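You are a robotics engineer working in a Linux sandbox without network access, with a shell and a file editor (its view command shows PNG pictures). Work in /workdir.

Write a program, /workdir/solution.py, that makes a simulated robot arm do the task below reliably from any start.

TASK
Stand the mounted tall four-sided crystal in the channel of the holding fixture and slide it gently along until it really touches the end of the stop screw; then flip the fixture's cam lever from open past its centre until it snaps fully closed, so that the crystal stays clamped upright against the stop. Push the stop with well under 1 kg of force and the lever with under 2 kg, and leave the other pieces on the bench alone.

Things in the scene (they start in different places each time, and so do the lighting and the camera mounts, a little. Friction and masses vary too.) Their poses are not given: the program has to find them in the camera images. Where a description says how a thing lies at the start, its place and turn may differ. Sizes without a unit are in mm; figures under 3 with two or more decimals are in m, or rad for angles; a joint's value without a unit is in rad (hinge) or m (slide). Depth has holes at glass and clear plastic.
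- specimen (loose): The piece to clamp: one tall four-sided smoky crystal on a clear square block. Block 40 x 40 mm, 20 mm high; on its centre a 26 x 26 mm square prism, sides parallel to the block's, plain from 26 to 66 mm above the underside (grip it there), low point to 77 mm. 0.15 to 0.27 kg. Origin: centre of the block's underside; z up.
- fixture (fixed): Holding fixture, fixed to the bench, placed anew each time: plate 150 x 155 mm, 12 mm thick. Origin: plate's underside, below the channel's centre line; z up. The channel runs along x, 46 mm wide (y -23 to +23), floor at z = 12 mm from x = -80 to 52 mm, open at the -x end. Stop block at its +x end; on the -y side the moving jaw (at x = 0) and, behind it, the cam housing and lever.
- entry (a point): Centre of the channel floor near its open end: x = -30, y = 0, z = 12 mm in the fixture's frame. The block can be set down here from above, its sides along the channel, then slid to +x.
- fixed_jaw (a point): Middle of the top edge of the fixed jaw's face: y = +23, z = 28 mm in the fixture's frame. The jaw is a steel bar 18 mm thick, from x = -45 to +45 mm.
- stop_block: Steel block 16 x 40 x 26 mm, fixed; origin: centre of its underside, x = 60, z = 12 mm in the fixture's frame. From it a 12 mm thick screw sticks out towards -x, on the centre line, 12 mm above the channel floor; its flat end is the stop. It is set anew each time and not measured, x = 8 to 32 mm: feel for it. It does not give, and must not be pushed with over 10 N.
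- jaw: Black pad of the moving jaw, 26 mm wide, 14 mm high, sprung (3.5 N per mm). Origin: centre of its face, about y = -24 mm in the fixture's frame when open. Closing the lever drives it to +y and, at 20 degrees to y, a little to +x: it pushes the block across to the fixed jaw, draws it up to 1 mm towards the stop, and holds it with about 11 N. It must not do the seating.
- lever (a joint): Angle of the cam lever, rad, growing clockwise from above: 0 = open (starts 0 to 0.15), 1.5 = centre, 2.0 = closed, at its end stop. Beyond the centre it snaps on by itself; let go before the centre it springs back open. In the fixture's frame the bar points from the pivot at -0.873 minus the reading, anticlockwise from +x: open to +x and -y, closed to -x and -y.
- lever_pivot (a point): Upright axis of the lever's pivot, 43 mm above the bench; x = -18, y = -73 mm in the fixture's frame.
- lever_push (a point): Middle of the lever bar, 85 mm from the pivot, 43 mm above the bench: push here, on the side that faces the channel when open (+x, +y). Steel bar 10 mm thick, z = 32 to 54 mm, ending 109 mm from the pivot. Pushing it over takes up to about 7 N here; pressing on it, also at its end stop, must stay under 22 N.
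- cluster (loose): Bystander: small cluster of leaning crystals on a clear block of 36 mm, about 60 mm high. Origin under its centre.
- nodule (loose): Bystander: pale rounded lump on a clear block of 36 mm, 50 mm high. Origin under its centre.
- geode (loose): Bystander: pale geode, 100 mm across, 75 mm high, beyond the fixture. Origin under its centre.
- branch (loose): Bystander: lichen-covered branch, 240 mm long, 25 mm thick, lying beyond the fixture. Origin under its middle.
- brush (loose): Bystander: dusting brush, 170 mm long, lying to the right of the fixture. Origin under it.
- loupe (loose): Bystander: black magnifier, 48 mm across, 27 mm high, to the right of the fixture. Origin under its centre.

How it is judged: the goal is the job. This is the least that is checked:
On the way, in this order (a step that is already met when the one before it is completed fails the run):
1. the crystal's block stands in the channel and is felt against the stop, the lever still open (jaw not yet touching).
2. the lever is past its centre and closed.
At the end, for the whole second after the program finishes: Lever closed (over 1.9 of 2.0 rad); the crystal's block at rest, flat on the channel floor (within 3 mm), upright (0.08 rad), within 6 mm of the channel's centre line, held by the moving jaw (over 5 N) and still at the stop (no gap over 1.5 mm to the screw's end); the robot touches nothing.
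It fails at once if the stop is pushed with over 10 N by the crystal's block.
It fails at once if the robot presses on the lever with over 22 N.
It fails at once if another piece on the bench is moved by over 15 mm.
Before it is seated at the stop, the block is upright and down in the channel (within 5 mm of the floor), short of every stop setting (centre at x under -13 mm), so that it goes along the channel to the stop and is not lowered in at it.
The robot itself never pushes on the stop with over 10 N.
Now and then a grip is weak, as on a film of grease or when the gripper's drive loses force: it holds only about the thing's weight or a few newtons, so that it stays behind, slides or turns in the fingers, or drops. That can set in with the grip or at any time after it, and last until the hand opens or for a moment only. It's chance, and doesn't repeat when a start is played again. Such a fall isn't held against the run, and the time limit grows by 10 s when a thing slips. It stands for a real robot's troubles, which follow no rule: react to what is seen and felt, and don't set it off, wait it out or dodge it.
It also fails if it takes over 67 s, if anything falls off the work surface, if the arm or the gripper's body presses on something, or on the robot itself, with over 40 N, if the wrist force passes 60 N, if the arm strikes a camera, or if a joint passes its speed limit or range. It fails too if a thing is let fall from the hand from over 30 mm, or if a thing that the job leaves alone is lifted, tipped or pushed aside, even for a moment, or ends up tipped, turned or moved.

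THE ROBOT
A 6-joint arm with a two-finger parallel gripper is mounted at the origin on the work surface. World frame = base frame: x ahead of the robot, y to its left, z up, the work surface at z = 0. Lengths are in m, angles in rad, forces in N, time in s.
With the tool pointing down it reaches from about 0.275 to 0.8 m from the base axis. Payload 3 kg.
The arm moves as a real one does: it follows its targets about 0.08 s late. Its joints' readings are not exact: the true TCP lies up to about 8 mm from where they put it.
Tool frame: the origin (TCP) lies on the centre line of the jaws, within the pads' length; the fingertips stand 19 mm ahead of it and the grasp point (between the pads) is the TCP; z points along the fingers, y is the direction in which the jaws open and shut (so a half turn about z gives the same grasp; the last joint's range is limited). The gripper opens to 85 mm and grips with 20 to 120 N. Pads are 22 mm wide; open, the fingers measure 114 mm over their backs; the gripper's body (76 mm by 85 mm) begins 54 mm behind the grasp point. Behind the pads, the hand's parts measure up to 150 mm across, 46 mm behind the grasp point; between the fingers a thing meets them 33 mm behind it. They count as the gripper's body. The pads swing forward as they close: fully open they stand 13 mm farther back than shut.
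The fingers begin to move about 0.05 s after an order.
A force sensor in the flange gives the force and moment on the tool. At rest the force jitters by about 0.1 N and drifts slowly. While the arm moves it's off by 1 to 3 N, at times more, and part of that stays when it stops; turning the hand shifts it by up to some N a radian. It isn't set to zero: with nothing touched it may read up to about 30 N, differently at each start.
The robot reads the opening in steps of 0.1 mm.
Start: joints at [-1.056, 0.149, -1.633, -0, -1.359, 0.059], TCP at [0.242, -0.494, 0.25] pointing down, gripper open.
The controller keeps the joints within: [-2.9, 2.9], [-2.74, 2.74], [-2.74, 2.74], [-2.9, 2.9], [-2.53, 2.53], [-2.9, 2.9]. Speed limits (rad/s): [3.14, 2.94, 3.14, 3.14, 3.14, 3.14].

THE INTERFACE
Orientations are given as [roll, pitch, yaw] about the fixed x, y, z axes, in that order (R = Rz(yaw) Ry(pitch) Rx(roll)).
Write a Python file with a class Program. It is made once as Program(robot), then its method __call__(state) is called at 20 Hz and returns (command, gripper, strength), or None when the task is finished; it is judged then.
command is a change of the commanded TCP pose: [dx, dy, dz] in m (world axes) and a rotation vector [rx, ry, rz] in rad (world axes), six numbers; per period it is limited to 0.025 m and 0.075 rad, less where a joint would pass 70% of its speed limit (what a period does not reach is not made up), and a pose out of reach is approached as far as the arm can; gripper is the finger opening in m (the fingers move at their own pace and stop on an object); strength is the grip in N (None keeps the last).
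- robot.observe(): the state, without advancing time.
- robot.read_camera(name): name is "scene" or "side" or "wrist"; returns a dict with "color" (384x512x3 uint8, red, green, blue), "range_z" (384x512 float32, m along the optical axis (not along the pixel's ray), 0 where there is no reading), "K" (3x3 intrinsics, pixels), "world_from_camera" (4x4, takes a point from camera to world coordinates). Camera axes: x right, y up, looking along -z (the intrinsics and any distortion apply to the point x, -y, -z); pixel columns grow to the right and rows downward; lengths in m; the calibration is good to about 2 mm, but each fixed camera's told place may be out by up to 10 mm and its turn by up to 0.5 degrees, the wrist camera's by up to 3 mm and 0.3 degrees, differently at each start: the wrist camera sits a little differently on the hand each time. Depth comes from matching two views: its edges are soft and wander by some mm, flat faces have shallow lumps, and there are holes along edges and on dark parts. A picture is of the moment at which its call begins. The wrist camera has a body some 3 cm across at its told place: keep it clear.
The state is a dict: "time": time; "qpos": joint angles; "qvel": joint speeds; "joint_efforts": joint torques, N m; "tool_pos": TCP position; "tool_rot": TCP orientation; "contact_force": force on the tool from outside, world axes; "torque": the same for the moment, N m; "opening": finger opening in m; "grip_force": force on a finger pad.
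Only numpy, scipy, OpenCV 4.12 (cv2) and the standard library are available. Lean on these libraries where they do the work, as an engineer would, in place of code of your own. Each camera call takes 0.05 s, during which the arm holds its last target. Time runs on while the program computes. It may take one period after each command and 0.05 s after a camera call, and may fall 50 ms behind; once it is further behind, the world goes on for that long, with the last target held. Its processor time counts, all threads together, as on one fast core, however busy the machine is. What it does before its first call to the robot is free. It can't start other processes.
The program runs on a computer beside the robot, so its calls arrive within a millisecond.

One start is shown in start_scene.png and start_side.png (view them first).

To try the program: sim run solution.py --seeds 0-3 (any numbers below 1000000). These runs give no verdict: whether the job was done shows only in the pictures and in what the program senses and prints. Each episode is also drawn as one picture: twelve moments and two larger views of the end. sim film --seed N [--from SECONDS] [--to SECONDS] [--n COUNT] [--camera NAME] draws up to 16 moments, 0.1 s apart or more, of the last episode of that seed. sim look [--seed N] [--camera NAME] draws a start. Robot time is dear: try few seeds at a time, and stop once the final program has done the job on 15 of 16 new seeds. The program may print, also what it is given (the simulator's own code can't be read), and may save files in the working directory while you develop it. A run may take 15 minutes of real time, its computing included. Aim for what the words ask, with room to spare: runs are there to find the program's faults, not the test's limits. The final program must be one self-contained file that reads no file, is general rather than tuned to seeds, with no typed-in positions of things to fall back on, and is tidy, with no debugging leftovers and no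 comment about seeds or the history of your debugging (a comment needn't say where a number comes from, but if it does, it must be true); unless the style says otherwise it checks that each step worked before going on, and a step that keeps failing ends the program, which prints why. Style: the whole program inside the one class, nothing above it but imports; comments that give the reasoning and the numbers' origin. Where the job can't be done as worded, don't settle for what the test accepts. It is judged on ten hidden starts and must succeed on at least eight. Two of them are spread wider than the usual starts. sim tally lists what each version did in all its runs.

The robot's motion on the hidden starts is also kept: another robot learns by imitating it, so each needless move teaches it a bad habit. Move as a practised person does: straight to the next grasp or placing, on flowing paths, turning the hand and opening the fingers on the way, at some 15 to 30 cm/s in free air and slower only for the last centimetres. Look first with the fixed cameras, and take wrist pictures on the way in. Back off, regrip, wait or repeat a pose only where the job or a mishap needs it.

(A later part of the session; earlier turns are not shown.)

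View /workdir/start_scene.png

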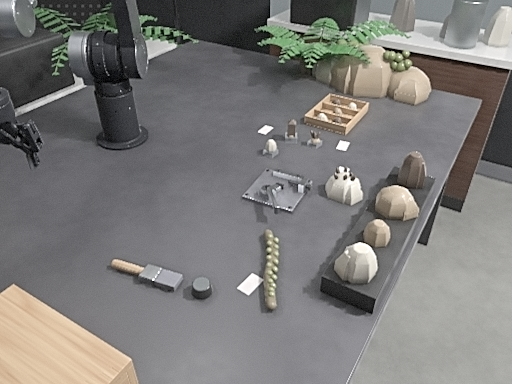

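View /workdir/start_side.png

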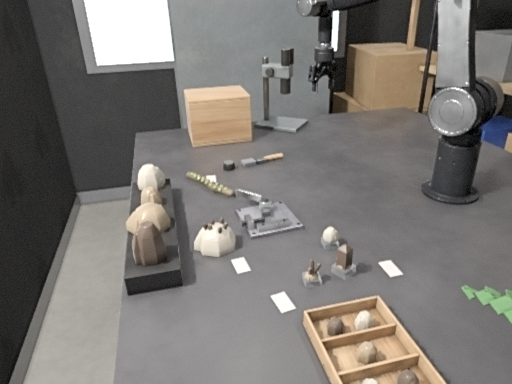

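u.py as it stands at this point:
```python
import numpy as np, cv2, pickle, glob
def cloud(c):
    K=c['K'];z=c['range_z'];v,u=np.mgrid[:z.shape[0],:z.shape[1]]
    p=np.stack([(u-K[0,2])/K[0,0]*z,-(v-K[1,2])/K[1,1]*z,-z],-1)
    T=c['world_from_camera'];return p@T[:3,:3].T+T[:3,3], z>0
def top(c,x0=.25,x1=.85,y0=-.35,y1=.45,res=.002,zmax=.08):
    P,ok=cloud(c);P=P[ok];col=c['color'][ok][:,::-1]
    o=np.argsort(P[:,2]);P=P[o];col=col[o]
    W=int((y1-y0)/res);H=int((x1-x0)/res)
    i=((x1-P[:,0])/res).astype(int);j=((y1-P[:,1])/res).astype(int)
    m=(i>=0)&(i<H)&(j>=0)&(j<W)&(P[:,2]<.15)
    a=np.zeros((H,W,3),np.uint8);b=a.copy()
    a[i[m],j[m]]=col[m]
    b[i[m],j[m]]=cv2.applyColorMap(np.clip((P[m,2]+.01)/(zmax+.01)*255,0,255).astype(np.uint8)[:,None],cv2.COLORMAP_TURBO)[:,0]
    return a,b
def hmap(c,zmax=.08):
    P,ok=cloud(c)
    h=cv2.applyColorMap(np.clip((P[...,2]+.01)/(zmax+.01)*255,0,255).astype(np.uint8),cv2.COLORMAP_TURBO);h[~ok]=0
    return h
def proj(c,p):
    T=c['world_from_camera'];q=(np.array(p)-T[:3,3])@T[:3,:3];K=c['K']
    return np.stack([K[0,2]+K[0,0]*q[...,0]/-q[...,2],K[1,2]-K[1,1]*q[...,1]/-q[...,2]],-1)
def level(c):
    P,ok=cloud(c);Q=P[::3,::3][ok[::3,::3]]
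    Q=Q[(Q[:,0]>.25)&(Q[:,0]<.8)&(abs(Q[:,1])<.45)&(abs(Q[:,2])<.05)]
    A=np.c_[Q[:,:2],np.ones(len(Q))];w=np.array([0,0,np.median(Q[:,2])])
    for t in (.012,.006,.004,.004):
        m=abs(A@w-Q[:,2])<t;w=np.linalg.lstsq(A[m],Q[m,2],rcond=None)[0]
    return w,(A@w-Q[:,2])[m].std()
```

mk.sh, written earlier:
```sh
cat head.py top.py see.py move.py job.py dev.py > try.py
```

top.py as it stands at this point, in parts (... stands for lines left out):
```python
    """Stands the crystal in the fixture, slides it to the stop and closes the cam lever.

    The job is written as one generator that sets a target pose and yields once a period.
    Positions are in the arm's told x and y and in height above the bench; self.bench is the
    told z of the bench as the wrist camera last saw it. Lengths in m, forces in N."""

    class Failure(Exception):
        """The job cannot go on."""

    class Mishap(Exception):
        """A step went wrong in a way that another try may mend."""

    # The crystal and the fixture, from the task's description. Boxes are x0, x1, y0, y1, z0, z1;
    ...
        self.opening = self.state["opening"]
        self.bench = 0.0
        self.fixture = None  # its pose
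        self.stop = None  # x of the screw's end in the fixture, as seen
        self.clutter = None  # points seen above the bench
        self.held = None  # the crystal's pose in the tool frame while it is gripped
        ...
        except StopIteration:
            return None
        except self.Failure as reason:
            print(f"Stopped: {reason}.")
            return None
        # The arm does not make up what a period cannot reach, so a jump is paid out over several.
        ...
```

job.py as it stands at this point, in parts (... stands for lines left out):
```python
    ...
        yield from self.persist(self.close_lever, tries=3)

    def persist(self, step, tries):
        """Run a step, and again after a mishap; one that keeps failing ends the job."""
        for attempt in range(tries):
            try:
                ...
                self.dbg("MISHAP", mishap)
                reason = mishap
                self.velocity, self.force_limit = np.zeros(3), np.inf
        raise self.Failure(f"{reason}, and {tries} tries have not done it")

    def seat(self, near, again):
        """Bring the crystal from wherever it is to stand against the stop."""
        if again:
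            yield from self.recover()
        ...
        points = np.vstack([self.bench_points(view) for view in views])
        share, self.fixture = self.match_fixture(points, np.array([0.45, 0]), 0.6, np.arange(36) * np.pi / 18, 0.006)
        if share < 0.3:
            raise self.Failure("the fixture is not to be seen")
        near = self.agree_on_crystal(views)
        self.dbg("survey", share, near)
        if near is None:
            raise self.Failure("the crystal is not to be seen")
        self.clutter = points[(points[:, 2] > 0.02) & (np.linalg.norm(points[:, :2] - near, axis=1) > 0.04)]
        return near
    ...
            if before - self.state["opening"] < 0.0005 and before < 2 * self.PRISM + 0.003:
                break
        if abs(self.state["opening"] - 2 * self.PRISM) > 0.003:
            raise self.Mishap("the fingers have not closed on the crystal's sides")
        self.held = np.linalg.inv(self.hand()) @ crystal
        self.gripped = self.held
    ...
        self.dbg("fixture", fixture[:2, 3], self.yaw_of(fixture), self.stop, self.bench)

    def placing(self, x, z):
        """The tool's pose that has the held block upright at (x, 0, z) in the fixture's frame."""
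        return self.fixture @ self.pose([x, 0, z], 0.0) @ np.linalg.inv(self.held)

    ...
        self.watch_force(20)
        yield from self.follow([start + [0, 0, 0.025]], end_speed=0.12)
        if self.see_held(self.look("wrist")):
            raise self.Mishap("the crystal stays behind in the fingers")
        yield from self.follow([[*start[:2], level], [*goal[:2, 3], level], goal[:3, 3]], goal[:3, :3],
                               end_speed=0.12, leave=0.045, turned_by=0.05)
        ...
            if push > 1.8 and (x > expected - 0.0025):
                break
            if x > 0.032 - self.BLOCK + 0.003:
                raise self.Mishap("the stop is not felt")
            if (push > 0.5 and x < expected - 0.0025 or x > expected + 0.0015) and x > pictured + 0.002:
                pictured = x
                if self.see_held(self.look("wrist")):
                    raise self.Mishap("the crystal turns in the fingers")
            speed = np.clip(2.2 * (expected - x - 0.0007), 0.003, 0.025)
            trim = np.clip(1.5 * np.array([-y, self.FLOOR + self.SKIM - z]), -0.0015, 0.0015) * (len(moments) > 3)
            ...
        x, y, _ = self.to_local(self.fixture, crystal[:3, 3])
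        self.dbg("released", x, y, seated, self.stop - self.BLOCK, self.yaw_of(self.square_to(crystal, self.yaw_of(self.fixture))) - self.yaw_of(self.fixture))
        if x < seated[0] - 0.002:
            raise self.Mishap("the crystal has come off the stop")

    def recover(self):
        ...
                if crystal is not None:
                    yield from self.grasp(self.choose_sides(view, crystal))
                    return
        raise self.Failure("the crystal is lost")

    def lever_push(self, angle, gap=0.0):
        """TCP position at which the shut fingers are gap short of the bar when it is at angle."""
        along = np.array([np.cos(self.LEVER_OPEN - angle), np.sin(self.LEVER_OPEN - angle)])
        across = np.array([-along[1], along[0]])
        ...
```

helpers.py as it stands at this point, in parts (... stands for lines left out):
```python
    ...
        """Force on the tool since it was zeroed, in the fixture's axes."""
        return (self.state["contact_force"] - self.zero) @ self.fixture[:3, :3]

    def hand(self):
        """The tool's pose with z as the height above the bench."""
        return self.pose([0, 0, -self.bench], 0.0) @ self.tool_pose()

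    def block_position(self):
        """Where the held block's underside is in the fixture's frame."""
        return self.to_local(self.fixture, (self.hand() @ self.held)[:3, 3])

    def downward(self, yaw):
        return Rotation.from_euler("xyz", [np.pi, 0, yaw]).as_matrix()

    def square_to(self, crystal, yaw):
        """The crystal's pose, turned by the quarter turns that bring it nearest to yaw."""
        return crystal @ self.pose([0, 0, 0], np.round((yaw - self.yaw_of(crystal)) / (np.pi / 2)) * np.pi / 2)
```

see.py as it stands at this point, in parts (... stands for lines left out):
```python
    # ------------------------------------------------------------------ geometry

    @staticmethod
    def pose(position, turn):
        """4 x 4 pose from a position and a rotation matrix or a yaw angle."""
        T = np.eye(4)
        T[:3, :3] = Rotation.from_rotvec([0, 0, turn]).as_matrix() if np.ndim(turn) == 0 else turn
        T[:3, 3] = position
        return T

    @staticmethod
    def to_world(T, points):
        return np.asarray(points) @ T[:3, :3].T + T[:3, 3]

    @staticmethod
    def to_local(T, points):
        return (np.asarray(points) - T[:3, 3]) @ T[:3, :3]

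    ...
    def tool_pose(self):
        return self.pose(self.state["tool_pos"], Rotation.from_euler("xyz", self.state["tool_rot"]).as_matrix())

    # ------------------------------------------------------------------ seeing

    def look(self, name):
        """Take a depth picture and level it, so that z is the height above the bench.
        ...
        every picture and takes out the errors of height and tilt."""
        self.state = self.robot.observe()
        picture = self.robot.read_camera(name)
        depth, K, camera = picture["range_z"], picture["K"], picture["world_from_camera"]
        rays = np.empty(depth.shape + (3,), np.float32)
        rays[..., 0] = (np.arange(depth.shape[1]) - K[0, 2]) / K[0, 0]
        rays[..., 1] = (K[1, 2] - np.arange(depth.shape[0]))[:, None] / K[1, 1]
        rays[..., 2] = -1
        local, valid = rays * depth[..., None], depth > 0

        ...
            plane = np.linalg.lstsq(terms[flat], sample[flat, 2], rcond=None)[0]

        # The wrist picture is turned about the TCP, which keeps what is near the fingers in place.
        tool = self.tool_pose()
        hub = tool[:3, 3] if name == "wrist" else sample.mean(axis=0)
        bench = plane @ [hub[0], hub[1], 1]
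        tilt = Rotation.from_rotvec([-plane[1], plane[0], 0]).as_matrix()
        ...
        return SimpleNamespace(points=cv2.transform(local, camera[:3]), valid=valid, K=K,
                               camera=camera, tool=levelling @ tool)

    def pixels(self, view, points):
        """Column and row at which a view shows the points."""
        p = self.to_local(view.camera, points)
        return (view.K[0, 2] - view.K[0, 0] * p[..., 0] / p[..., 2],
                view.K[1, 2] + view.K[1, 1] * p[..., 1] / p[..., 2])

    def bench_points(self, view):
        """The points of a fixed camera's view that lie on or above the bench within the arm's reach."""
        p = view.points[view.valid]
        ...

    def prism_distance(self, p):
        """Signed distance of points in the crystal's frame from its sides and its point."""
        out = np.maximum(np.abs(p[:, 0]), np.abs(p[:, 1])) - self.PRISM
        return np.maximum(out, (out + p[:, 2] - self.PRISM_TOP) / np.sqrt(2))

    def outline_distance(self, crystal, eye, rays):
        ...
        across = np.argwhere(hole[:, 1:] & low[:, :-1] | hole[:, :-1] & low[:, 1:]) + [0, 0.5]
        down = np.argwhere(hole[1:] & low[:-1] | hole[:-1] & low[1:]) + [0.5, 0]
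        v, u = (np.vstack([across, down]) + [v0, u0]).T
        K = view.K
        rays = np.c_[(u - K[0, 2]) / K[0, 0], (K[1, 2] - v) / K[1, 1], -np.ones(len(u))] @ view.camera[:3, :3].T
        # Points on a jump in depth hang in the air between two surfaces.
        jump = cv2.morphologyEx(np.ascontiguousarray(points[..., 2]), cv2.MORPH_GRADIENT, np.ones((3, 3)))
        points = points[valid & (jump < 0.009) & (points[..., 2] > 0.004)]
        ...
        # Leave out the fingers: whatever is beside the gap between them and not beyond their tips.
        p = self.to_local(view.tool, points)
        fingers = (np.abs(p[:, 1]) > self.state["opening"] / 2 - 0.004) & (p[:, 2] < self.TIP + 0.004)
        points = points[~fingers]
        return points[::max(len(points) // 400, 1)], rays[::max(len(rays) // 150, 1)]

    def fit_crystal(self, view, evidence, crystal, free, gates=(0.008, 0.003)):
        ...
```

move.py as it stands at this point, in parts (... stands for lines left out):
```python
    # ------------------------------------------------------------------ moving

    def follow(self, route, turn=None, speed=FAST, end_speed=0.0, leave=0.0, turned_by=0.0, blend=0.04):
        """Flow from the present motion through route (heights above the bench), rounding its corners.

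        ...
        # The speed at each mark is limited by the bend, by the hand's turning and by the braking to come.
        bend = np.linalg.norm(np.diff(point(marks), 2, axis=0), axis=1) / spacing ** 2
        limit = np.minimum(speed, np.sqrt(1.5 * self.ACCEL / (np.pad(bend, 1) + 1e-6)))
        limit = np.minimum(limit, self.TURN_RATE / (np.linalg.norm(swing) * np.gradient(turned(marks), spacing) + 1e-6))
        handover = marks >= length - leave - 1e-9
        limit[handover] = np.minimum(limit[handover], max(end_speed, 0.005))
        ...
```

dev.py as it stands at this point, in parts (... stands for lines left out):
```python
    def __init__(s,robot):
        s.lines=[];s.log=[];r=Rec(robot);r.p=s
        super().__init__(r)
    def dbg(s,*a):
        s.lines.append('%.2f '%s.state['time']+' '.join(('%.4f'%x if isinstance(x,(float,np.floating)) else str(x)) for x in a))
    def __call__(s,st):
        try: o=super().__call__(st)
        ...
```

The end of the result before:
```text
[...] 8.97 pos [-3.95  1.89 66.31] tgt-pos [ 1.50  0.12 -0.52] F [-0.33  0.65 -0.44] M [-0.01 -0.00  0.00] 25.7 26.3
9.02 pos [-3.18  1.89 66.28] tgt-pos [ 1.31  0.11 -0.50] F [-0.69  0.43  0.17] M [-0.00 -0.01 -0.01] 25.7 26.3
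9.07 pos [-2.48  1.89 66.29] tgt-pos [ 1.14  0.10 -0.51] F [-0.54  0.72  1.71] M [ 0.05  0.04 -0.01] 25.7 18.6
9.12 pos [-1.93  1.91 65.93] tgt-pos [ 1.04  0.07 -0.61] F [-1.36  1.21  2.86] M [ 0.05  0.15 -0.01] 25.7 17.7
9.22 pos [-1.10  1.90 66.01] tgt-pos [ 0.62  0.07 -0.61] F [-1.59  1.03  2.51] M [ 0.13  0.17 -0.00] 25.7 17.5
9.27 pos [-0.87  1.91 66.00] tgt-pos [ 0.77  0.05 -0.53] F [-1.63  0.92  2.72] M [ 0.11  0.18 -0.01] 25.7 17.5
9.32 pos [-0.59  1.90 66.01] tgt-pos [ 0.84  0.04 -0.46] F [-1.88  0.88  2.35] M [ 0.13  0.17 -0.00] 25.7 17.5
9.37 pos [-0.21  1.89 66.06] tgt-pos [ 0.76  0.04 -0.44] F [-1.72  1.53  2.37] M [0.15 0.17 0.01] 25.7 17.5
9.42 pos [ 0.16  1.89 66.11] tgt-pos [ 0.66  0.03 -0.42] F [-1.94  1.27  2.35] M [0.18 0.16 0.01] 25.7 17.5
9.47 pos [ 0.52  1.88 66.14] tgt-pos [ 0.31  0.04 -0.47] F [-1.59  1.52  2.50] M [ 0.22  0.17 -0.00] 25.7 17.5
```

```bash
cd /workdir; cat > t2.py <<'E'
from u import *
exec(open('head.py').read()+open('const0.py').read()+open('see.py').read())
np.set_printoptions(precision=2,suppress=True,linewidth=160)
class R:
    def read_camera(s,n): return s.c
    def observe(s): return s.c['st']
p=Program();p.robot=R()
def look(c): p.robot.c=c;return p.look(c.get('name','wrist'))
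if __name__=='__main__':
  for f in sorted(glob.glob('d/r_*.pkl')+glob.glob('d/q_*')):
    d=pickle.load(open(f,'rb'));print(f)
    for c in d['pics']:
        if c.get('name','wrist')!='wrist' or not .05<c['st']['opening']<.07: continue
        v=look(c);q=p.to_local(v.tool,v.points[v.valid]);o=c['st']['opening']
        m=(abs(q[:,0])<.006)&(abs(q[:,2]-.002)<.008)&(abs(q[:,1]+o/2)<.006)
        print(o,m.sum(),np.percentile(q[m,1]+o/2,[10,50,90])*1000)
E
python3 t2.py
```

```text
d/q_472_352.pkl
0.060024 219 [-1.03 -0.62 -0.23]
d/q_532_87.pkl
0.060024 302 [1.41 1.75 2.1 ]
d/q_562_322.pkl
0.060024 226 [1.83 2.27 2.66]
d/r_324.pkl
0.052029000000000006 277 [1.26 1.63 2.03]
0.052029000000000006 280 [1.35 1.71 2.05]
d/r_3821.pkl
0.052029000000000006 278 [0.72 1.08 1.44]
0.052029000000000006 258 [0.77 1.07 1.41]
```

```bash
cd /workdir; cat > top.py <<'E'
    """Stands the crystal in the fixture, slides it to the stop and closes the cam lever.

    The job is one generator that sets a target pose and yields once a period. Positions are in
    the arm's told x and y and in height above the bench; only self.target and self.sent are in
    the told z, in which the bench lies at self.bench. Lengths are in m, forces in N."""

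    class Failure(Exception):
        """The job cannot go on."""

    class Mishap(Exception):
        """A step went wrong in a way that another try may mend."""

    # The crystal and the fixture in their own frames, from the task's description; where the plate
    # lies around the channel was measured in wrist pictures. Boxes are x0, x1, y0, y1, z0, z1.
    BLOCK, BLOCK_TOP = 0.020, 0.020  # half width, height
    PRISM, PRISM_TOP, CRYSTAL_TOP = 0.013, 0.066, 0.077
    PLATE = (-0.080, 0.070, -0.105, 0.050, 0.0, 0.012)
    FIXED_JAW = (-0.045, 0.045, 0.023, 0.041, 0.012, 0.028)
    STOP_BLOCK = (0.052, 0.068, -0.020, 0.020, 0.012, 0.038)
    FLOOR, SCREW_TOP, ENTRY = 0.012, 0.030, -0.030
    STOP_RANGE = (0.008, 0.032)
    PIVOT, LEVER_OPEN = np.array([-0.018, -0.073]), -0.873

    DT = 0.05
    TIP = 0.019  # fingertips ahead of the TCP
    # Gripped here, the fingertips (33 mm) are on the plain sides and the point is 8 mm short of the palm.
    GRIP_HEIGHT = 0.052
    GRIP = 25.0  # ample for 2.7 N of weight, and light, so that the pads give a little at the stop
    OPEN = 0.046  # 10 mm of room on each side of the prism
    FAST, ACCEL, TURN_RATE = 0.28, 0.7, 1.2  # m/s, m/s^2 and rad/s in free air
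    # The hand carries the block's weight while it slides. The arm is too stiff to rest it lightly on
    # the floor, and pressed there it sticks and tips; the pictures give the height to about 0.5 mm.
    SKIM = 0.0012
    # Measured moment at the flange per newton of push on the block, in m. The moment tells a push
    # to 0.1 N, where the force reading wanders by 1 N and more as the arm moves.
    ARM = 0.2
    SLIP = 0.0025  # a shift in the fingers well beyond the pictures' scatter of under 1 mm

    def __init__(self, robot):
        self.robot = robot
        self.state = robot.observe()
        self.target = self.tool_pose()
        self.sent = self.target.copy()
        self.velocity = np.zeros(3)
        self.opening, self.strength = self.state["opening"], self.GRIP
        self.zero, self.force_limit = self.state["contact_force"], np.inf
        self.bench = 0.0
        self.camera_offset = 0.0  # error of the wrist camera's told place along the tool's y
        self.fixture = None  # its pose
        self.stop = None  # x of the screw's end in the fixture's frame, as seen
        self.clutter = None  # the points of all that stands on the bench, bar the crystal
        self.picked = None  # where the crystal stood when it was last gripped
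        self.held = None  # its pose in the tool frame while it is gripped
        self.snug = None  # the same, as it was when the grip was last taken to be good
        self.script = self.job()

    def __call__(self, state):
        self.state = state
        try:
            next(self.script)
        except StopIteration:
            return None
        except self.Failure as reason:
            print(f"Stopped: {reason}.")
            return None
        # The arm does not make up what a period cannot reach, so a jump is paid out over several.
        shift = self.target[:3, 3] - self.sent[:3, 3]
        turn = Rotation.from_matrix(self.target[:3, :3] @ self.sent[:3, :3].T).as_rotvec()
        part = 1 / max(1, np.linalg.norm(shift) / 0.02, np.linalg.norm(turn) / 0.07)
        shift, turn = part * shift, part * turn
        self.sent = self.pose(self.sent[:3, 3] + shift, Rotation.from_rotvec(turn).as_matrix() @ self.sent[:3, :3])
        self.velocity = shift / self.DT
        return np.r_[shift, turn], self.opening, self.strength

E
cat > job.py <<'E'
    # ------------------------------------------------------------------ the job

    def job(self):
        near = self.survey()
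        yield from self.persist(lambda again: self.seat(near, again), tries=6)
        yield from self.persist(lambda again: self.close_lever(), tries=3)
        print("The crystal is clamped against the stop.")

    def persist(self, step, tries):
        """Run a step, and again after a mishap; one that keeps failing ends the job."""
        for attempt in range(tries):
            try:
                return (yield from step(attempt > 0))
            except self.Mishap as mishap:
                reason = mishap
                print(f"{self.state['time']:.1f} s: {reason}.")
                self.dbg("MISHAP", mishap)
                self.velocity, self.force_limit = np.zeros(3), np.inf
        raise self.Failure(f"{reason}, and {tries} tries have not done it")

    def seat(self, near, again):
        """Bring the crystal from wherever it is to stand against the stop."""
        if again:
            yield from self.recover()
        else:
            crystal = yield from self.approach(near)
            yield from self.grasp(crystal)
        yield from self.carry()
        yield from self.set_in()
        yield from self.slide()
        yield from self.release()

    def survey(self):
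        """Find the fixture, and return the crystal's x and y; the fixed cameras give both to some 15 mm."""
        views = [self.look(name) for name in ("scene", "side")]
        points = np.vstack([self.bench_points(view) for view in views])
        # The search covers the arm's reach ahead of it, and every turn in steps of 10 degrees.
        share, self.fixture = self.match_fixture(points, np.array([0.45, 0]), 0.6, np.arange(36) * np.pi / 18, 0.006)
        if share < 0.3:
            raise self.Failure("the fixture is not to be seen")
        spots = sorted(filter(None, map(self.spot_crystal, views)), key=lambda spot: spot[0])
        self.dbg("survey", share, spots)
        if not spots:
            raise self.Failure("the crystal is not to be seen")
        near = np.mean([xy for _, xy in spots if np.linalg.norm(xy - spots[0][1]) < 0.04], axis=0)
        self.clutter = points[(points[:, 2] > 0.008) & (np.linalg.norm(points[:, :2] - near, axis=1) > 0.04)]
        return near

    def approach(self, near):
        """Fly towards the crystal; returns its pose from a wrist picture taken on the way in."""
        self.opening = self.OPEN
        yield from self.follow([[*near, 0.16], [*near, 0.11]], self.downward(self.yaw_of(self.fixture)),
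                               end_speed=0.15, leave=0.09, turned_by=0.1, blend=0.06)
        view = self.look("wrist")
        self.find_camera_offset(view)
        crystal = self.see_standing(view, near, 0.0)
        if crystal is None:
            raise self.Mishap("the crystal does not stand where it was expected")
        return self.choose_sides(view, crystal)

    def choose_sides(self, view, crystal):
        """Turn the crystal's frame so that y crosses the sides to grip: those that need the least
        turning at the fixture, unless something stands where a finger would come down."""
        points = view.points[::2, ::2][view.valid[::2, ::2]]
        points = points[(points[:, 2] > crystal[2, 3] + 0.026) & (points[:, 2] < 0.095)]
        channel = self.yaw_of(self.fixture)
        nearest = self.square_to(crystal, channel)
        other = self.square_to(crystal, self.yaw_of(nearest) - np.copysign(np.pi / 2, self.yaw_of(nearest) - channel))

        def in_the_way(T):
            # The open fingers reach 38 mm from the centre and are 22 mm wide; 7 mm is added all round.
            x, y, _ = np.abs(self.to_local(T, points)).T
            return np.sum((x < 0.018) & (y > 0.024) & (y < 0.045))

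        self.dbg("sides", in_the_way(nearest), in_the_way(other))
        return other if in_the_way(nearest) > in_the_way(other) + 15 else nearest

    def grasp(self, crystal):
        """Come down along the crystal's axis, correcting by one more picture, and grip it."""
        turn = crystal[:3, :3] @ self.downward(0)
        yield from self.follow(self.to_world(crystal, [[0, 0, 0.14], [0, 0, 0.108]]), turn, end_speed=0.08, turned_by=0.01)
        view = self.look("wrist")
        seen = self.see_standing(view, crystal[:2, 3], crystal[2, 3]) if crystal[2, 2] > 0.998 else None
        if seen is not None:
            crystal = self.square_to(seen, self.yaw_of(crystal))
        self.watch_force(12)
        yield from self.follow(self.to_world(crystal, [[0, 0, 0.09], [0, 0, self.GRIP_HEIGHT]]),
                               crystal[:3, :3] @ self.downward(0), speed=0.15, turned_by=0.025)
        yield from self.close_on(crystal, self.GRIP)

    def close_on(self, crystal, strength):
        """Shut the fingers, and check by their opening that they have the prism's flat sides."""
        self.opening, self.strength = 0.0, strength
        self.watch_force(30)
        for _ in range(16):
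            before = self.state["opening"]
            yield from self.tick()
            if before - self.state["opening"] < 0.0005 and before < 2 * self.PRISM + 0.003:
                break
        if abs(self.state["opening"] - 2 * self.PRISM) > 0.003:
            raise self.Mishap("the fingers have not closed on the crystal's sides")
        self.picked = crystal[:3, 3]
        self.held = self.snug = np.linalg.inv(self.hand()) @ crystal

    def let_go(self):
        self.held, self.opening, self.force_limit = None, self.OPEN, np.inf
        for _ in range(10):
            yield from self.tick()
            if self.state["opening"] > 2 * self.PRISM + 0.004:
                break

    def placing(self, x, z):
        """The tool's pose that has the held block upright at (x, 0, z) in the fixture's frame."""
        return self.fixture @ self.pose([x, 0, z], 0.0) @ np.linalg.inv(self.held)

    def carry(self):
        """Lift the crystal 22 mm clear of what is on the way and bring it over the channel's open end."""
        start, goal = self.hand()[:3, 3], self.placing(self.ENTRY - 0.018, 0.046)
        way = goal[:2, 3] - start[:2]
        offsets = self.clutter[:, :2] - start[:2]
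        aside = offsets - np.clip(offsets @ way / (way @ way + 1e-9), 0, 1)[:, None] * way
        beneath = self.clutter[np.linalg.norm(aside, axis=1) < 0.05, 2]
        highest = np.sort(np.r_[np.full(5, self.FIXED_JAW[5]), beneath])[-5]  # single points are noise
        level = max(highest + 0.022 + self.GRIP_HEIGHT, start[2] + 0.035)
        self.dbg("carry", highest)
        self.watch_force(20)
        yield from self.follow([start + [0, 0, 0.03]], end_speed=0.12)
        if self.see_held(self.look("wrist")):
            raise self.Mishap("the crystal stays behind in the fingers")
        yield from self.follow([[*start[:2], level], [*goal[:2, 3], level], goal[:3, 3]], goal[:3, :3],
                               end_speed=0.12, leave=0.045, turned_by=0.05)
        view = self.look("wrist")
        self.see_held(view)
        _, self.fixture = self.match_fixture(view.points[::2, ::2][view.valid[::2, ::2]], self.fixture[:2, 3], 0.185,
                                             self.yaw_of(self.fixture) + np.arange(-3, 4) * 0.05, 0.003)
        self.see_fixture(view)

    def set_in(self):
        """Bring the block down into the channel at the entry.

        The last picture, 6 mm above the jaws, shows block and channel together, so the errors of
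        the arm and of the camera's mount drop out, and so does any slip on the way. The block comes
        in on a forward slope: after a plumb descent the elbow would have to reverse for the slide,
        and while its friction holds it the block dips into the floor."""
        level = max(self.block_position()[2] - 0.01, 0.043)
        route = [self.placing(self.ENTRY + x, z)[:3, 3] for x, z in ((-0.02, level), (-0.012, 0.034))]
        yield from self.follow(route, self.placing(0, 0)[:3, :3], end_speed=0.05, turned_by=0.005)
        view = self.look("wrist")
        self.see_held(view)
        self.see_fixture(view)
        self.snug = self.held
        self.watch_force(6)
        level = self.FLOOR + self.SKIM
        route = [self.placing(self.ENTRY + x, z)[:3, 3] for x, z in ((-0.009, 0.029), (0, level + 0.001), (0.008, level))]
        yield from self.follow(route, self.placing(0, 0)[:3, :3], speed=0.045, end_speed=0.025, leave=0.001, turned_by=0.02)

    def slide(self):
        """Slide the block along the channel until the stop is felt, and stand it on the floor there."""
        # The sight of the screw says where to slow down; unseen, it may be at its nearest setting.
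        expected = (self.stop or self.STOP_RANGE[0]) - self.BLOCK
        self.watch_force(9)
        readings, pictured = [], -np.inf

        def reading():
            return self.state["torque"] @ self.fixture[:3, 1] / self.ARM

        while True:
            x, y, z = self.block_position()
            readings.append(reading())
            free = np.median(readings[-30:])
            push = readings[-1] - free
            self.dbg("slide", self.block_position() * 1000, (expected - x) * 1000, push, self.force())
            early = x < expected - 0.002
            if push > 1.8 and not early:
                break
            if push > 3:
                raise self.Mishap("the block has caught short of the stop")
            if x > self.STOP_RANGE[1] - self.BLOCK + 0.003:
                raise self.Mishap("the stop is not felt")
            # In a weak grip the block drags on the floor, or tips at the stop without pushing it.
            if (push > 0.5 and early or x > expected + 0.0015) and x > pictured + 0.002:
                pictured = x
                if self.see_held(self.look("wrist")):
                    raise self.Mishap("the crystal turns in the fingers")
            # At 3 mm/s the push on the stop grows by about 1 N a period.
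            speed = np.clip(2.4 * (expected - x - 0.0005), 0.003, 0.025)
            # Side and height are trimmed once the arm, which follows late, has come off the slope.
            trim = np.clip(1.5 * np.array([-y, self.FLOOR + self.SKIM - z]), -0.0015, 0.0015) * (len(readings) > 3)
            yield from self.step([speed, *trim])

        # Hold about 3.5 N on the stop while lowering. Rubbing on the screw's end lifts the block
        # with less than the push, so more than that is the floor.
        self.watch_force(20)
        for _ in range(20):
            push = reading() - free
            self.dbg("seat", self.block_position() * 1000, push, self.force())
            if self.force()[2] > 1.5 + max(push - 2, 0) or self.block_position()[2] < self.FLOOR:
                break
            yield from self.step([np.clip(0.0015 * (3.5 - push), -0.002, 0.004), 0, -0.003])
        slipped = self.see_held(self.look("wrist"))
        self.dbg("seated", self.block_position() * 1000, expected * 1000)
        if slipped or self.block_position()[0] < expected - 0.0013:
            raise self.Mishap("the block does not stand square against the stop")

    def release(self):
        """Let go and, while rising, see that the crystal has stayed at the stop."""
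        self.stop = self.block_position()[0] + self.BLOCK
        yield from self.let_go()
        here = self.target[:2, 3]
        yield from self.follow([[*here, 0.112]], end_speed=0.15)
        if not self.stands_at_stop(self.look("wrist")):
            raise self.Mishap("the crystal has come off the stop")

    def lever_push(self, angle, gap=0.0):
        """TCP position at which the shut fingers are gap short of the bar when it is at angle."""
        along = np.array([np.cos(self.LEVER_OPEN - angle), np.sin(self.LEVER_OPEN - angle)])
        across = np.array([-along[1], along[0]])
        # Half the bar, and the reach of the shut fingers' 22 x 29 mm section towards it.
        offset = 0.005 + np.abs(across) @ [0.011, 0.0145] + gap
        # Fingertips at 40 mm have 14 mm of the bar and pass over branch, brush and loupe.
        return self.to_world(self.fixture, [*(self.PIVOT + 0.085 * along + offset * across), 0.04 + self.TIP])

    def close_lever(self):
        """Push the lever round with the shut fingers and see that it has snapped home."""
        over = 0.128  # the fingertips pass 20 mm above the crystal's point
        here, start = self.target[:2, 3].copy(), self.lever_push(0, 0.013)
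        yield from self.follow([[*here, over], [*start[:2], over], start], self.downward(self.yaw_of(self.fixture)),
                               end_speed=self.FAST, leave=0.16, turned_by=0.16, blend=0.025)
        self.opening = 0.0
        self.watch_force(17)
        yield from self.follow([[*start[:2], over], start, self.lever_push(0)], end_speed=0.05)
        # 1.72 rad is well past the centre and leaves the fingers 24 mm short of the end stop.
        arc = [self.lever_push(angle) for angle in np.linspace(0.1, 1.72, 17)]
        yield from self.follow(arc, speed=0.09)
        # Withdraw upwards, a little towards the plate, from where lever and crystal are both in view.
        yield from self.follow([[*arc[-1][:2], 0.1], self.to_world(self.fixture, [-0.06, -0.1, 0.15])])
        view = self.look("wrist")
        angle = self.lever_angle(view)
        self.dbg("lever", angle)
        if angle is None or angle < 1.85:  # the picture reads the closed lever up to 0.08 rad short
            raise self.Mishap("the lever has not closed")
        if not self.stands_at_stop(view):
            raise self.Failure("the lever is closed, but the crystal is not seen standing at the stop")

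    # ------------------------------------------------------------------ mending mishaps

    def recover(self):
        """Have the crystal in a good grip again, wherever the mishap has left it."""
        if self.held is not None:
            yield from self.tick(3)
            self.see_held(self.look("wrist"))
            crystal = self.hand() @ self.held
            x, y, z = self.block_position()
            if abs(y) < 0.005 and -0.06 < x < 0.02 and z < self.FLOOR + 0.008:
                ground = self.FLOOR
            elif np.linalg.norm(crystal[:2, 3] - self.picked[:2]) < 0.012:
                ground = self.picked[2]
            else:
                # There is nothing safe beneath to put it on, so it is taken along as it now sits.
                self.snug = self.held
                return
            yield from self.put_down(ground)
            yield from self.tick(4)  # a tipped crystal rocks back
            seen = self.see_standing(self.look("wrist"), crystal[:2, 3], ground)
            if seen is not None:
                crystal = self.square_to(seen, self.yaw_of(crystal))
                self.watch_force(12)
                yield from self.follow([self.to_world(crystal, [0, 0, self.GRIP_HEIGHT])],
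                                       self.downward(self.yaw_of(crystal)), speed=0.08)
                yield from self.close_on(crystal, self.GRIP)
                return
        view, crystal = yield from self.search()
        if crystal[2, 2] > np.cos(0.45):
            crystal = self.choose_sides(view, crystal)
        else:
            spot = yield from self.stand_up(view, crystal)
            crystal = yield from self.approach(spot)
        yield from self.grasp(crystal)

    def put_down(self, ground):
        """Lower the held block until it meets what is beneath it, and let go."""
        self.watch_force(25)
        for _ in range(60):
            height = self.block_corners(self.hand() @ self.held)[:, 2].min() - ground
            if height < 0.0005 or self.force()[2] > 3.5:
                break
            yield from self.step([0, 0, -np.clip(2.5 * height, 0.008, 0.04)])
        yield from self.let_go()

    def search(self):
        """Rise and look for the crystal around the place where it was lost: (view, its pose)."""
        self.held, self.opening = None, self.OPEN
        lost = self.hand()[:2, 3]
        yield from self.follow([[*self.target[:2, 3], max(self.hand()[2, 3], 0.14)]], end_speed=0.15)
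        # The camera sees little behind the hand, so the hand keeps to the arm's side of the place.
        for back in (0.04, 0.13, -0.06):
            place = lost * (1 - back / np.linalg.norm(lost))
            yield from self.follow([[*place, 0.17]], self.downward(np.arctan2(lost[1], lost[0])))
            yield from self.settle()
            view = self.look("wrist")
            crystal = self.see_anyhow(view, lost)
            if crystal is not None:
                return view, crystal
        raise self.Failure("the crystal is lost")

    def stand_up(self, view, crystal):
        """Stand a fallen crystal on a free spot of the bench, and return the spot.

        The hand takes it leaning towards its point and sets it down leaning the other way, which
        shares the quarter turn so that the hand's body stays off the bench both times."""
        points = view.points[::2, ::2][view.valid[::2, ::2]]
        points = np.vstack([points[(points[:, 2] > 0.008) & (points[:, 2] < 0.1)],
                            self.clutter[np.linalg.norm(self.clutter[:, :2] - crystal[:2, 3], axis=1) > 0.12]])
        local = self.to_local(crystal, points)
        own = (np.abs(local[:, :2]).max(axis=1) < np.where(local[:, 2] < 0.03, 0.026, 0.018)) & (np.abs(local[:, 2] - 0.038) < 0.045)
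        others = points[~own]

        crystal, grip = self.plan_fallen_grip(crystal, others)
        self.watch_force(np.inf)
        back = self.to_world(grip, [0, 0, -0.06])
        yield from self.follow([[*back[:2], 0.14], back], grip[:3, :3], turned_by=0.02, turn_rate=0.8)
        yield from self.settle()
        self.watch_force(12)
        yield from self.follow([grip[:3, 3]], speed=0.06)
        yield from self.tick(3)
        yield from self.close_on(crystal, 2 * self.GRIP)  # lying, its weight twists it in the pads

        down = self.plan_standing(others)
        self.watch_force(np.inf)
        yield from self.follow([[*grip[:2, 3], 0.1]], speed=0.15, end_speed=0.1)
        yield from self.follow([[*grip[:2, 3], 0.15], [*down[:2, 3], 0.15], down[:3, 3] + [0, 0, 0.05]], down[:3, :3],
                               speed=0.2, turned_by=0.02, turn_rate=0.8)
        yield from self.settle()
        spot = (down @ self.held)[:2, 3]
        yield from self.put_down(0.0)
        yield from self.tick(4)
        back = self.to_world(self.hand(), [0, 0, -0.07])
        yield from self.follow([back, [*back[:2], 0.16]], speed=0.15)
        yield from self.follow([[*back[:2], 0.2]], self.downward(self.yaw_of(self.fixture)), turn_rate=0.8)
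        yield from self.settle()
        return spot

    def plan_fallen_grip(self, crystal, others):
        """The crystal's frame with y level, and the tool's pose that grips it clear of the others."""
        crystal = min((crystal @ self.pose([0, 0, 0], k * np.pi / 2) for k in range(4)), key=lambda T: T[2, 0])
        tilt = np.arccos(crystal[2, 2])  # x points down, so the crystal has fallen about +y
        outward = crystal[:2, 3] / np.linalg.norm(crystal[:2, 3])
        # Leaning far towards the base would line the hand up with the forearm, where the wrist locks.
        most = 0.6 - 0.25 * max(0, -crystal[:2, 2] @ outward)
        plans = []
        for lean in np.linspace(min(most, tilt), 0.33, 3):
            turn = crystal[:3, :3] @ Rotation.from_rotvec([0, lean - tilt, 0]).as_matrix() @ self.downward(0)
            if turn[:2, 0] @ outward < 0:  # of the two equal grips, the one the last joint can reach
                turn = turn @ np.diag([-1, -1, 1])
            for up in (0, 0.004, 0.008, 0.011):
                for height in (self.GRIP_HEIGHT, 0.046, 0.058):
                    grip = self.pose(self.to_world(crystal, [-up, 0, height]), turn)
                    plans.append((self.collisions(grip, others, 0.002), len(plans), grip))
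        count, _, grip = min(plans)
        self.dbg("fallen grip", tilt, count, _, grip)
        if count > 10:
            raise self.Failure("the fallen crystal lies where the fingers cannot get at it")
        return crystal, grip

    def plan_standing(self, others):
        """The nearest tool pose that stands the held crystal on the bare bench with the hand clear."""
        hand = self.hand()
        # Beyond 1.05 rad of lean the camera would near the bench. The crystal is then put down on
        # an edge, up to 0.35 rad from upright, and rights itself: it topples only from about 0.5.
        lean = np.arctan2(-self.held[0, 2], -self.held[2, 2])
        rest = Rotation.from_rotvec([0, np.clip(lean, -1.05, 1.05) - lean, 0]).as_matrix()
        tree = cKDTree(others[:, :2])
        plans = []
        for offset in np.mgrid[-0.21:0.22:0.03, -0.21:0.22:0.03].reshape(2, -1).T:
            spot = hand[:2, 3] + offset
            if not 0.38 < np.linalg.norm(spot) < 0.65 or len(tree.query_ball_point(spot, 0.065)) > 3:
                continue
            for side in (-1, 1):  # leaning across the line from the base keeps the wrist well bent
                crystal = self.pose([*spot, 0], np.arctan2(spot[1], spot[0]) + side * np.pi / 2) @ self.pose([0, 0, 0], rest)
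                crystal[2, 3] -= self.block_corners(crystal)[:, 2].min()
                tool = crystal @ np.linalg.inv(self.held)
                swing = Rotation.from_matrix(tool[:3, :3] @ hand[:3, :3].T).magnitude()
                plans.append((np.linalg.norm(offset) + 0.2 * swing, tool))
        for _, tool in sorted(plans, key=lambda plan: plan[0]):
            if not any(self.collisions(tool @ self.pose([0, 0, -back], 0.0), others, 0.012) for back in (0, 0.06)):
                self.dbg("stand at", lean, tool, tool @ self.held)
                return tool
        raise self.Failure("there is no free spot on which to stand the crystal up")

    def collisions(self, tool, points, margin):
        """How many of the points, and of its own corners against the bench, the open hand would hit."""
        inner = self.OPEN / 2
        # Fingers, their links, body and arm, and camera, from the sizes told for the hand.
        boxes = np.array([(-0.011, 0.011, inner, inner + 0.015, -0.02, self.TIP),
                          (-0.011, 0.011, -inner - 0.015, -inner, -0.02, self.TIP),
                          (-0.02, 0.02, -0.05, 0.05, -0.033, -0.02),
                          (-0.02, 0.02, -0.075, 0.075, -0.06, -0.033),
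                          (-0.043, 0.043, -0.043, 0.043, -0.3, -0.054),
                          (0.05, 0.09, 0.005, 0.045, -0.145, -0.105)]).reshape(-1, 3, 2) + [-margin, margin]
        p = self.to_local(tool, points[np.linalg.norm(points - tool[:3, 3], axis=1) < 0.3])[:, None]
        hits = ((p > boxes[..., 0]) & (p < boxes[..., 1])).all(axis=2).any(axis=1).sum()
        lowest = tool[2, 3] + (boxes * tool[2, :3, None]).min(axis=2).sum(axis=1)
        return hits + 100 * np.sum(lowest < 0)
E
python3 - <<'E'
def rep(f,a,b):
    s=open(f).read();assert s.count(a)==1,(f,a,s.count(a));open(f,'w').write(s.replace(a,b))
h=open('helpers.py').read()
i=h.index('    def hand(self)');open('helpers.py','w').write(h[:i].rstrip()+'\n\n')
rep('helpers.py','    def step(','''    def settle(self):
        """Come to rest, and make up any motion that the joints' speed limits have cut short."""
        for _ in range(3):
            yield from self.tick(4)
            error = np.linalg.inv(self.sent) @ self.tool_pose()
            if np.linalg.norm(error[:3, 3]) < 0.005 and Rotation.from_matrix(error[:3, :3]).magnitude() < 0.02:
                return
            self.dbg("resync", error)
            self.sent = self.tool_pose()
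            yield from self.tick(8)
        raise self.Failure("the arm does not reach the pose it needs")

    def step(''')
rep('see.py','''    # ------------------------------------------------------------------ seeing
''','''    def hand(self):
        """The tool's pose with z as the height above the bench."""
        return self.pose([0, 0, -self.bench], 0.0) @ self.tool_pose()

    def block_position(self):
        """Where the centre of the held block's underside is in the fixture's frame."""
        return self.to_local(self.fixture, (self.hand() @ self.held)[:3, 3])

    @staticmethod
    def downward(yaw):
        return Rotation.from_euler("xyz", [np.pi, 0, yaw]).as_matrix()

    def square_to(self, crystal, yaw):
        """The crystal's pose, turned by the quarter turns that bring it nearest to yaw."""
        return crystal @ self.pose([0, 0, 0], np.round((yaw - self.yaw_of(crystal)) / (np.pi / 2)) * np.pi / 2)

    # ------------------------------------------------------------------ seeing
''')
rep('see.py','''picture["world_from_camera"]
''','''picture["world_from_camera"]
        tool = self.tool_pose()
        if name == "wrist":
            camera = self.pose(-self.camera_offset * tool[:3, 1], 0.0) @ camera
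''')
rep('see.py','''        tool = self.tool_pose()
        hub''','''        hub''')
rep('see.py','''    def pixels(''','''    def find_camera_offset(self, view):
        """Find the wrist camera's sideways error from the pad that faces it, so that grips are centred."""
        x, y, z = self.to_local(view.tool, view.points[view.valid & (view.points[..., 2] > view.tool[2, 3] - 0.02)]).T
        off = y + self.state["opening"] / 2
        pad = (np.abs(x) < 0.006) & (np.abs(z - 0.002) < 0.008) & (np.abs(off) < 0.006)
        if pad.sum() > 50:
            self.camera_offset += np.median(off[pad])
        self.dbg("offset", self.camera_offset, pad.sum())

    def pixels(''')
rep('see.py','''        out = np.maximum(np.abs(p[:, 0]), np.abs(p[:, 1])) - self.PRISM
        return np.maximum(out, (out + p[:, 2] - self.PRISM_TOP) / np.sqrt(2))''','''        out = np.maximum(np.abs(p[..., 0]), np.abs(p[..., 1])) - self.PRISM
        return np.maximum(out, (out + p[..., 2] - self.PRISM_TOP) / np.sqrt(2))''')
rep('see.py','''        K = view.K
        rays = np.c_[(u - K[0, 2]) / K[0, 0], (K[1, 2] - v) / K[1, 1], -np.ones(len(u))] @ view.camera[:3, :3].T
''','''        rays = self.rays(view, u, v)
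''')
rep('see.py','''    def bench_points(''','''    @staticmethod
    def rays(view, u, v):
        """Directions of the rays through pixels."""
        K = view.K
        return np.c_[(u - K[0, 2]) / K[0, 0], (K[1, 2] - v) / K[1, 1], -np.ones_like(u)] @ view.camera[:3, :3].T

    def bench_points(''')
rep('see.py','''        points = points[~fingers]
''','''        # And the fixture's plate and fixed jaw, on which a fallen crystal may lie.
        p, steel = self.to_local(self.fixture, points), np.zeros(len(points), bool)
        for box in (self.PLATE, self.FIXED_JAW):
            steel |= ((p > np.array(box[::2]) - 0.003) & (p < np.array(box[1::2]) + 0.003)).all(axis=1)
        points = points[~fingers & ~steel]
''')
open('see.py','a').write('''    def see_anyhow(self, view, near):
        """Pose of the crystal however it lies, or None: tried at each hole in the depth, nearest first."""
        labels, count = ndimage.label(ndimage.binary_opening(~view.valid, np.ones((5, 5))))
        index = 1 + np.flatnonzero(np.bincount(labels.ravel(), minlength=count + 1)[1:] > 200)
        v, u = np.reshape(ndimage.center_of_mass(labels > 0, labels, index), (-1, 2)).T
        eye = view.camera[:3, 3]
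        # Guesses: the block's centre on the ray through the hole at three heights, turned every way.
        blocks = [eye + np.outer(np.array([0.015, 0.03, 0.045]) - eye[2], ray / ray[2]) for ray in self.rays(view, u, v)]
        turns = Rotation.from_euler("ZYZ", np.radians(np.mgrid[0:360:15, 0:121:15, 0:90:30].reshape(3, -1).T)).as_matrix()
        for centres in sorted(blocks, key=lambda centres: np.linalg.norm(centres[1, :2] - near)):
            evidence = self.crystal_evidence(view, centres[1], 0.085, self.FLOOR + 0.004)
            p = (evidence[0][::2] - centres[:, None])[:, None] @ turns + [0, 0, self.BLOCK_TOP / 2]
            scores = (np.maximum(0.006 - np.abs(self.prism_distance(p)), 0) * (p[..., 2] > 0.026)).sum(axis=2)
            fits = []
            for i, j in zip(*np.unravel_index(np.argsort(-scores, axis=None)[:6], scores.shape)):
                guess = self.pose(centres[i] - turns[j][:, 2] * self.BLOCK_TOP / 2, turns[j])
                fits.append(self.fit_crystal(view, evidence, guess, list(range(6)), gates=(0.012, 0.006, 0.003)))
            crystal, share, rim = max(fits, key=lambda fit: fit[1] * fit[2])
            self.dbg("anyhow", centres[1], crystal[:3, 3], crystal[:3, 2], share, rim, len(evidence[0]), len(evidence[1]))
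            if share > 0.85 and rim > 40:
                return crystal
        return None

    def see_held(self, view):
        """Measure the crystal in the fingers; returns whether its block has shifted there."""
        fits = []
        for drop in (0, 0.01, 0.02):  # it may have slid down by more than one fit reaches
            guess = view.tool @ self.held @ self.pose([0, 0, -drop], 0.0)
            evidence = self.crystal_evidence(view, self.to_world(guess, [0, 0, 0.035]), 0.06, guess[2, 3] + 0.005)
            fits.append(self.fit_crystal(view, evidence, guess, [0, 1, 2, 4]))
            if fits[-1][1] > 0.9 and fits[-1][2] > 40:
                break
        crystal, share, rim = max(fits, key=lambda fit: fit[1] + min(fit[2], 40) / 100)
        self.dbg("held", (np.linalg.inv(view.tool) @ crystal)[:3, 3], (np.linalg.inv(view.tool) @ crystal)[0, 2], share, rim)
        if share < 0.6:
            # Fingers that still have something between them are not opened in mid-air.
            self.unseen += 1
            if self.unseen > 2:
                raise self.Failure("the crystal cannot be made out in the fingers")
            raise self.Mishap("the crystal is not seen in the fingers")
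        self.held = np.linalg.inv(view.tool) @ crystal
        return np.linalg.norm((self.held - self.snug)[[0, 2], 3]) > self.SLIP

    def see_fixture(self, view):
        """Measure the fixture and its screw in a wrist picture."""
        fixture = self.fit_fixture(view, self.fixture)
        if fixture is None:
            raise self.Mishap("the fixture's edges are not to be seen")
        self.fixture = fixture
        self.stop = self.screw_end(view) or self.stop
        self.dbg("fixture", fixture[:2, 3], self.yaw_of(fixture), self.stop, self.bench)

    def stands_at_stop(self, view):
        """Whether the crystal stands in the channel within 1.5 mm of where the stop was felt."""
        seat = self.stop - self.BLOCK
        crystal = self.see_standing(view, self.to_world(self.fixture, [seat, 0, 0])[:2], self.FLOOR)
        if crystal is None:
            return False
        x, y, _ = self.to_local(self.fixture, crystal[:3, 3])
        self.dbg("at stop", (x - seat) * 1000, y * 1000)
        return x > seat - 0.0015 and abs(y) < 0.006

''')
rep('see.py','''            # Fingers that still have something between them are not opened in mid-air.
            self.unseen += 1
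            if self.unseen > 2:
                raise self.Failure("the crystal cannot be made out in the fingers")
''','')
rep('move.py','turned_by=0.0, blend=0.04):','turned_by=0.0, blend=0.04,\n               turn_rate=TURN_RATE):')
rep('move.py','self.TURN_RATE / (','turn_rate / (')
rep('dev.py',"    def dbg(s,*a):","    #INJECT\n    def dbg(s,*a):")
E
cat > sm.sh <<'E'
for f in $(ls -tr d/r_*.txt); do echo "== $f"; grep -v -e ' slide ' -e ' seat ' -e standing -e held $f | cut -c1-170; grep ' seat ' $f | sed -n '1p;$p'; done
E
sh mk.sh; rm d/r_*; sim run try.py --seeds 4-7; sh sm.sh
```

```text
seed 4: ran (15.72 s, 0.12 s of it while the program computed)
  peaks (forces smoothed over 0.04 s; joint_speed as a share of its limit): {'wrist_N': 14.49, 'joint_speed': 0.22}
  printed:
    The crystal is clamped against the stop.
    id 9683
seed 5: ran (16.58 s, 0.13 s of it while the program computed)
  peaks (forces smoothed over 0.04 s; joint_speed as a share of its limit): {'wrist_N': 9.53, 'joint_speed': 0.34}
  printed:
    The crystal is clamped against the stop.
    id 1691
seed 6: ran (15.57 s, 0.12 s of it while the program computed)
  peaks (forces smoothed over 0.04 s; joint_speed as a share of its limit): {'wrist_N': 9.24, 'joint_speed': 0.35}
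  printed:
    The crystal is clamped against the stop.
    id 4024
seed 7: ran (14.98 s, 0.13 s of it while the program computed)
  peaks (forces smoothed over 0.04 s; joint_speed as a share of its limit): {'wrist_N': 9.14, 'joint_speed': 0.35}
  printed:
    The crystal is clamped against the stop.
    id 2264
seed 4 drawn, picture: /workdir/pics/film_21_4.png
seed 5 drawn, picture: /workdir/pics/film_21_5.png
seed 6 drawn, picture: /workdir/pics/film_21_6.png
seed 7 drawn, picture: /workdir/pics/film_21_7.png
4 run
== d/r_9683.txt
0.05 survey 0.5030 [(np.float64(0.5436241519330116), array([0.5149, 0.2444], dtype=float32)), (np.float64(0.7665250518105247), array([0.5012, 0.2345], dtype=float32))]
3.08 offset 0.0014 256
3.08 sides 4 0
4.42 carry 0.0300
6.08 fixture [ 0.4671 -0.0596] -0.0274 0.0177 0.0022
6.47 fixture [ 0.4675 -0.0599] -0.0244 0.0177 0.0022
9.88 seated [-1.6229  0.9188 11.8701] -2.2500
10.38 at stop -0.3649 0.8241
14.38 lever 1.9584
14.38 at stop 0.3845 2.4318
9.47 seat [-1.3599  0.8204 13.1078] 2.3902 [0. 0. 0.]
9.88 seat [-1.3363  0.8237 12.3684] 6.1372 [-3.9455  1.1975  7.496 ]
== d/r_4024.txt
0.05 survey 0.6345 [(np.float64(0.43688000874085864), array([0.6242, 0.1723], dtype=float32)), (np.float64(0.47837382555007935), array([0.6236, 0.1543], dtype=float32))]
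3.02 offset 0.0021 197
3.02 sides 5 0
4.52 carry 0.0312
5.87 fixture [ 0.4987 -0.001 ] -0.0821 0.0292 0.0071
6.32 fixture [ 0.4993 -0.0016] -0.0855 0.0297 0.0068
9.77 seated [10.1231 -0.1767 12.0315] 9.7500
10.27 at stop -0.3761 -0.1561
14.22 lever 1.9527
14.22 at stop 0.3286 2.3148
9.52 seat [10.1584 -0.0989 13.1285] 2.1679 [0. 0. 0.]
9.77 seat [10.1636 -0.144  12.6441] 2.7191 [-0.5858  0.4121  2.3254]
== d/r_2264.txt
0.05 survey 0.5648 [(np.float64(0.6352179220744542), array([0.5748, 0.2255], dtype=float32)), (np.float64(0.6792480421353535), array([0.5679, 0.2093], dtype=float32))]
3.08 offset 0.0002 251
3.08 sides 3 0
4.58 carry 0.0374
5.58 fixture [0.5888 0.1022] -0.1492 0.0248 0.0061
6.03 fixture [0.5897 0.1021] -0.1493 0.0248 0.0059
9.18 seated [ 4.8477 -0.158  12.2408] 4.7500
9.68 at stop -0.4266 -0.2245
13.63 lever 1.9612
13.63 at stop 0.5399 2.5849
8.93 seat [ 4.8461 -0.0946 13.1537] 2.4025 [0. 0. 0.]
9.18 seat [ 4.8371 -0.1778 12.7138] 2.8782 [-0.4631  0.6722  2.912 ]
== d/r_1691.txt
0.05 survey 0.6054 [(np.float64(0.4299754070453956), array([0.6266, 0.3159], dtype=float32)), (np.float64(1.1837492876582676), array([0.6211, 0.2995], dtype=float32))]
3.48 offset 0.0020 144
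3.48 sides 5 0
4.93 carry 0.0492
7.03 fixture [ 0.6094 -0.1002] -0.2383 0.0243 0.0041
7.48 fixture [ 0.6102 -0.1002] -0.2395 0.0248 0.0042
10.78 seated [ 4.2739 -0.1357 12.4936] 4.7500
11.28 at stop -0.3283 -0.3486
15.23 lever 1.9501
15.23 at stop 1.2018 2.4457
10.68 seat [ 6.1884  0.0276 13.312 ] 1.8531 [0. 0. 0.]
10.78 seat [ 6.5239  0.0564 13.3312] 2.4656 [-0.1487 -0.7182  2.3433]
```

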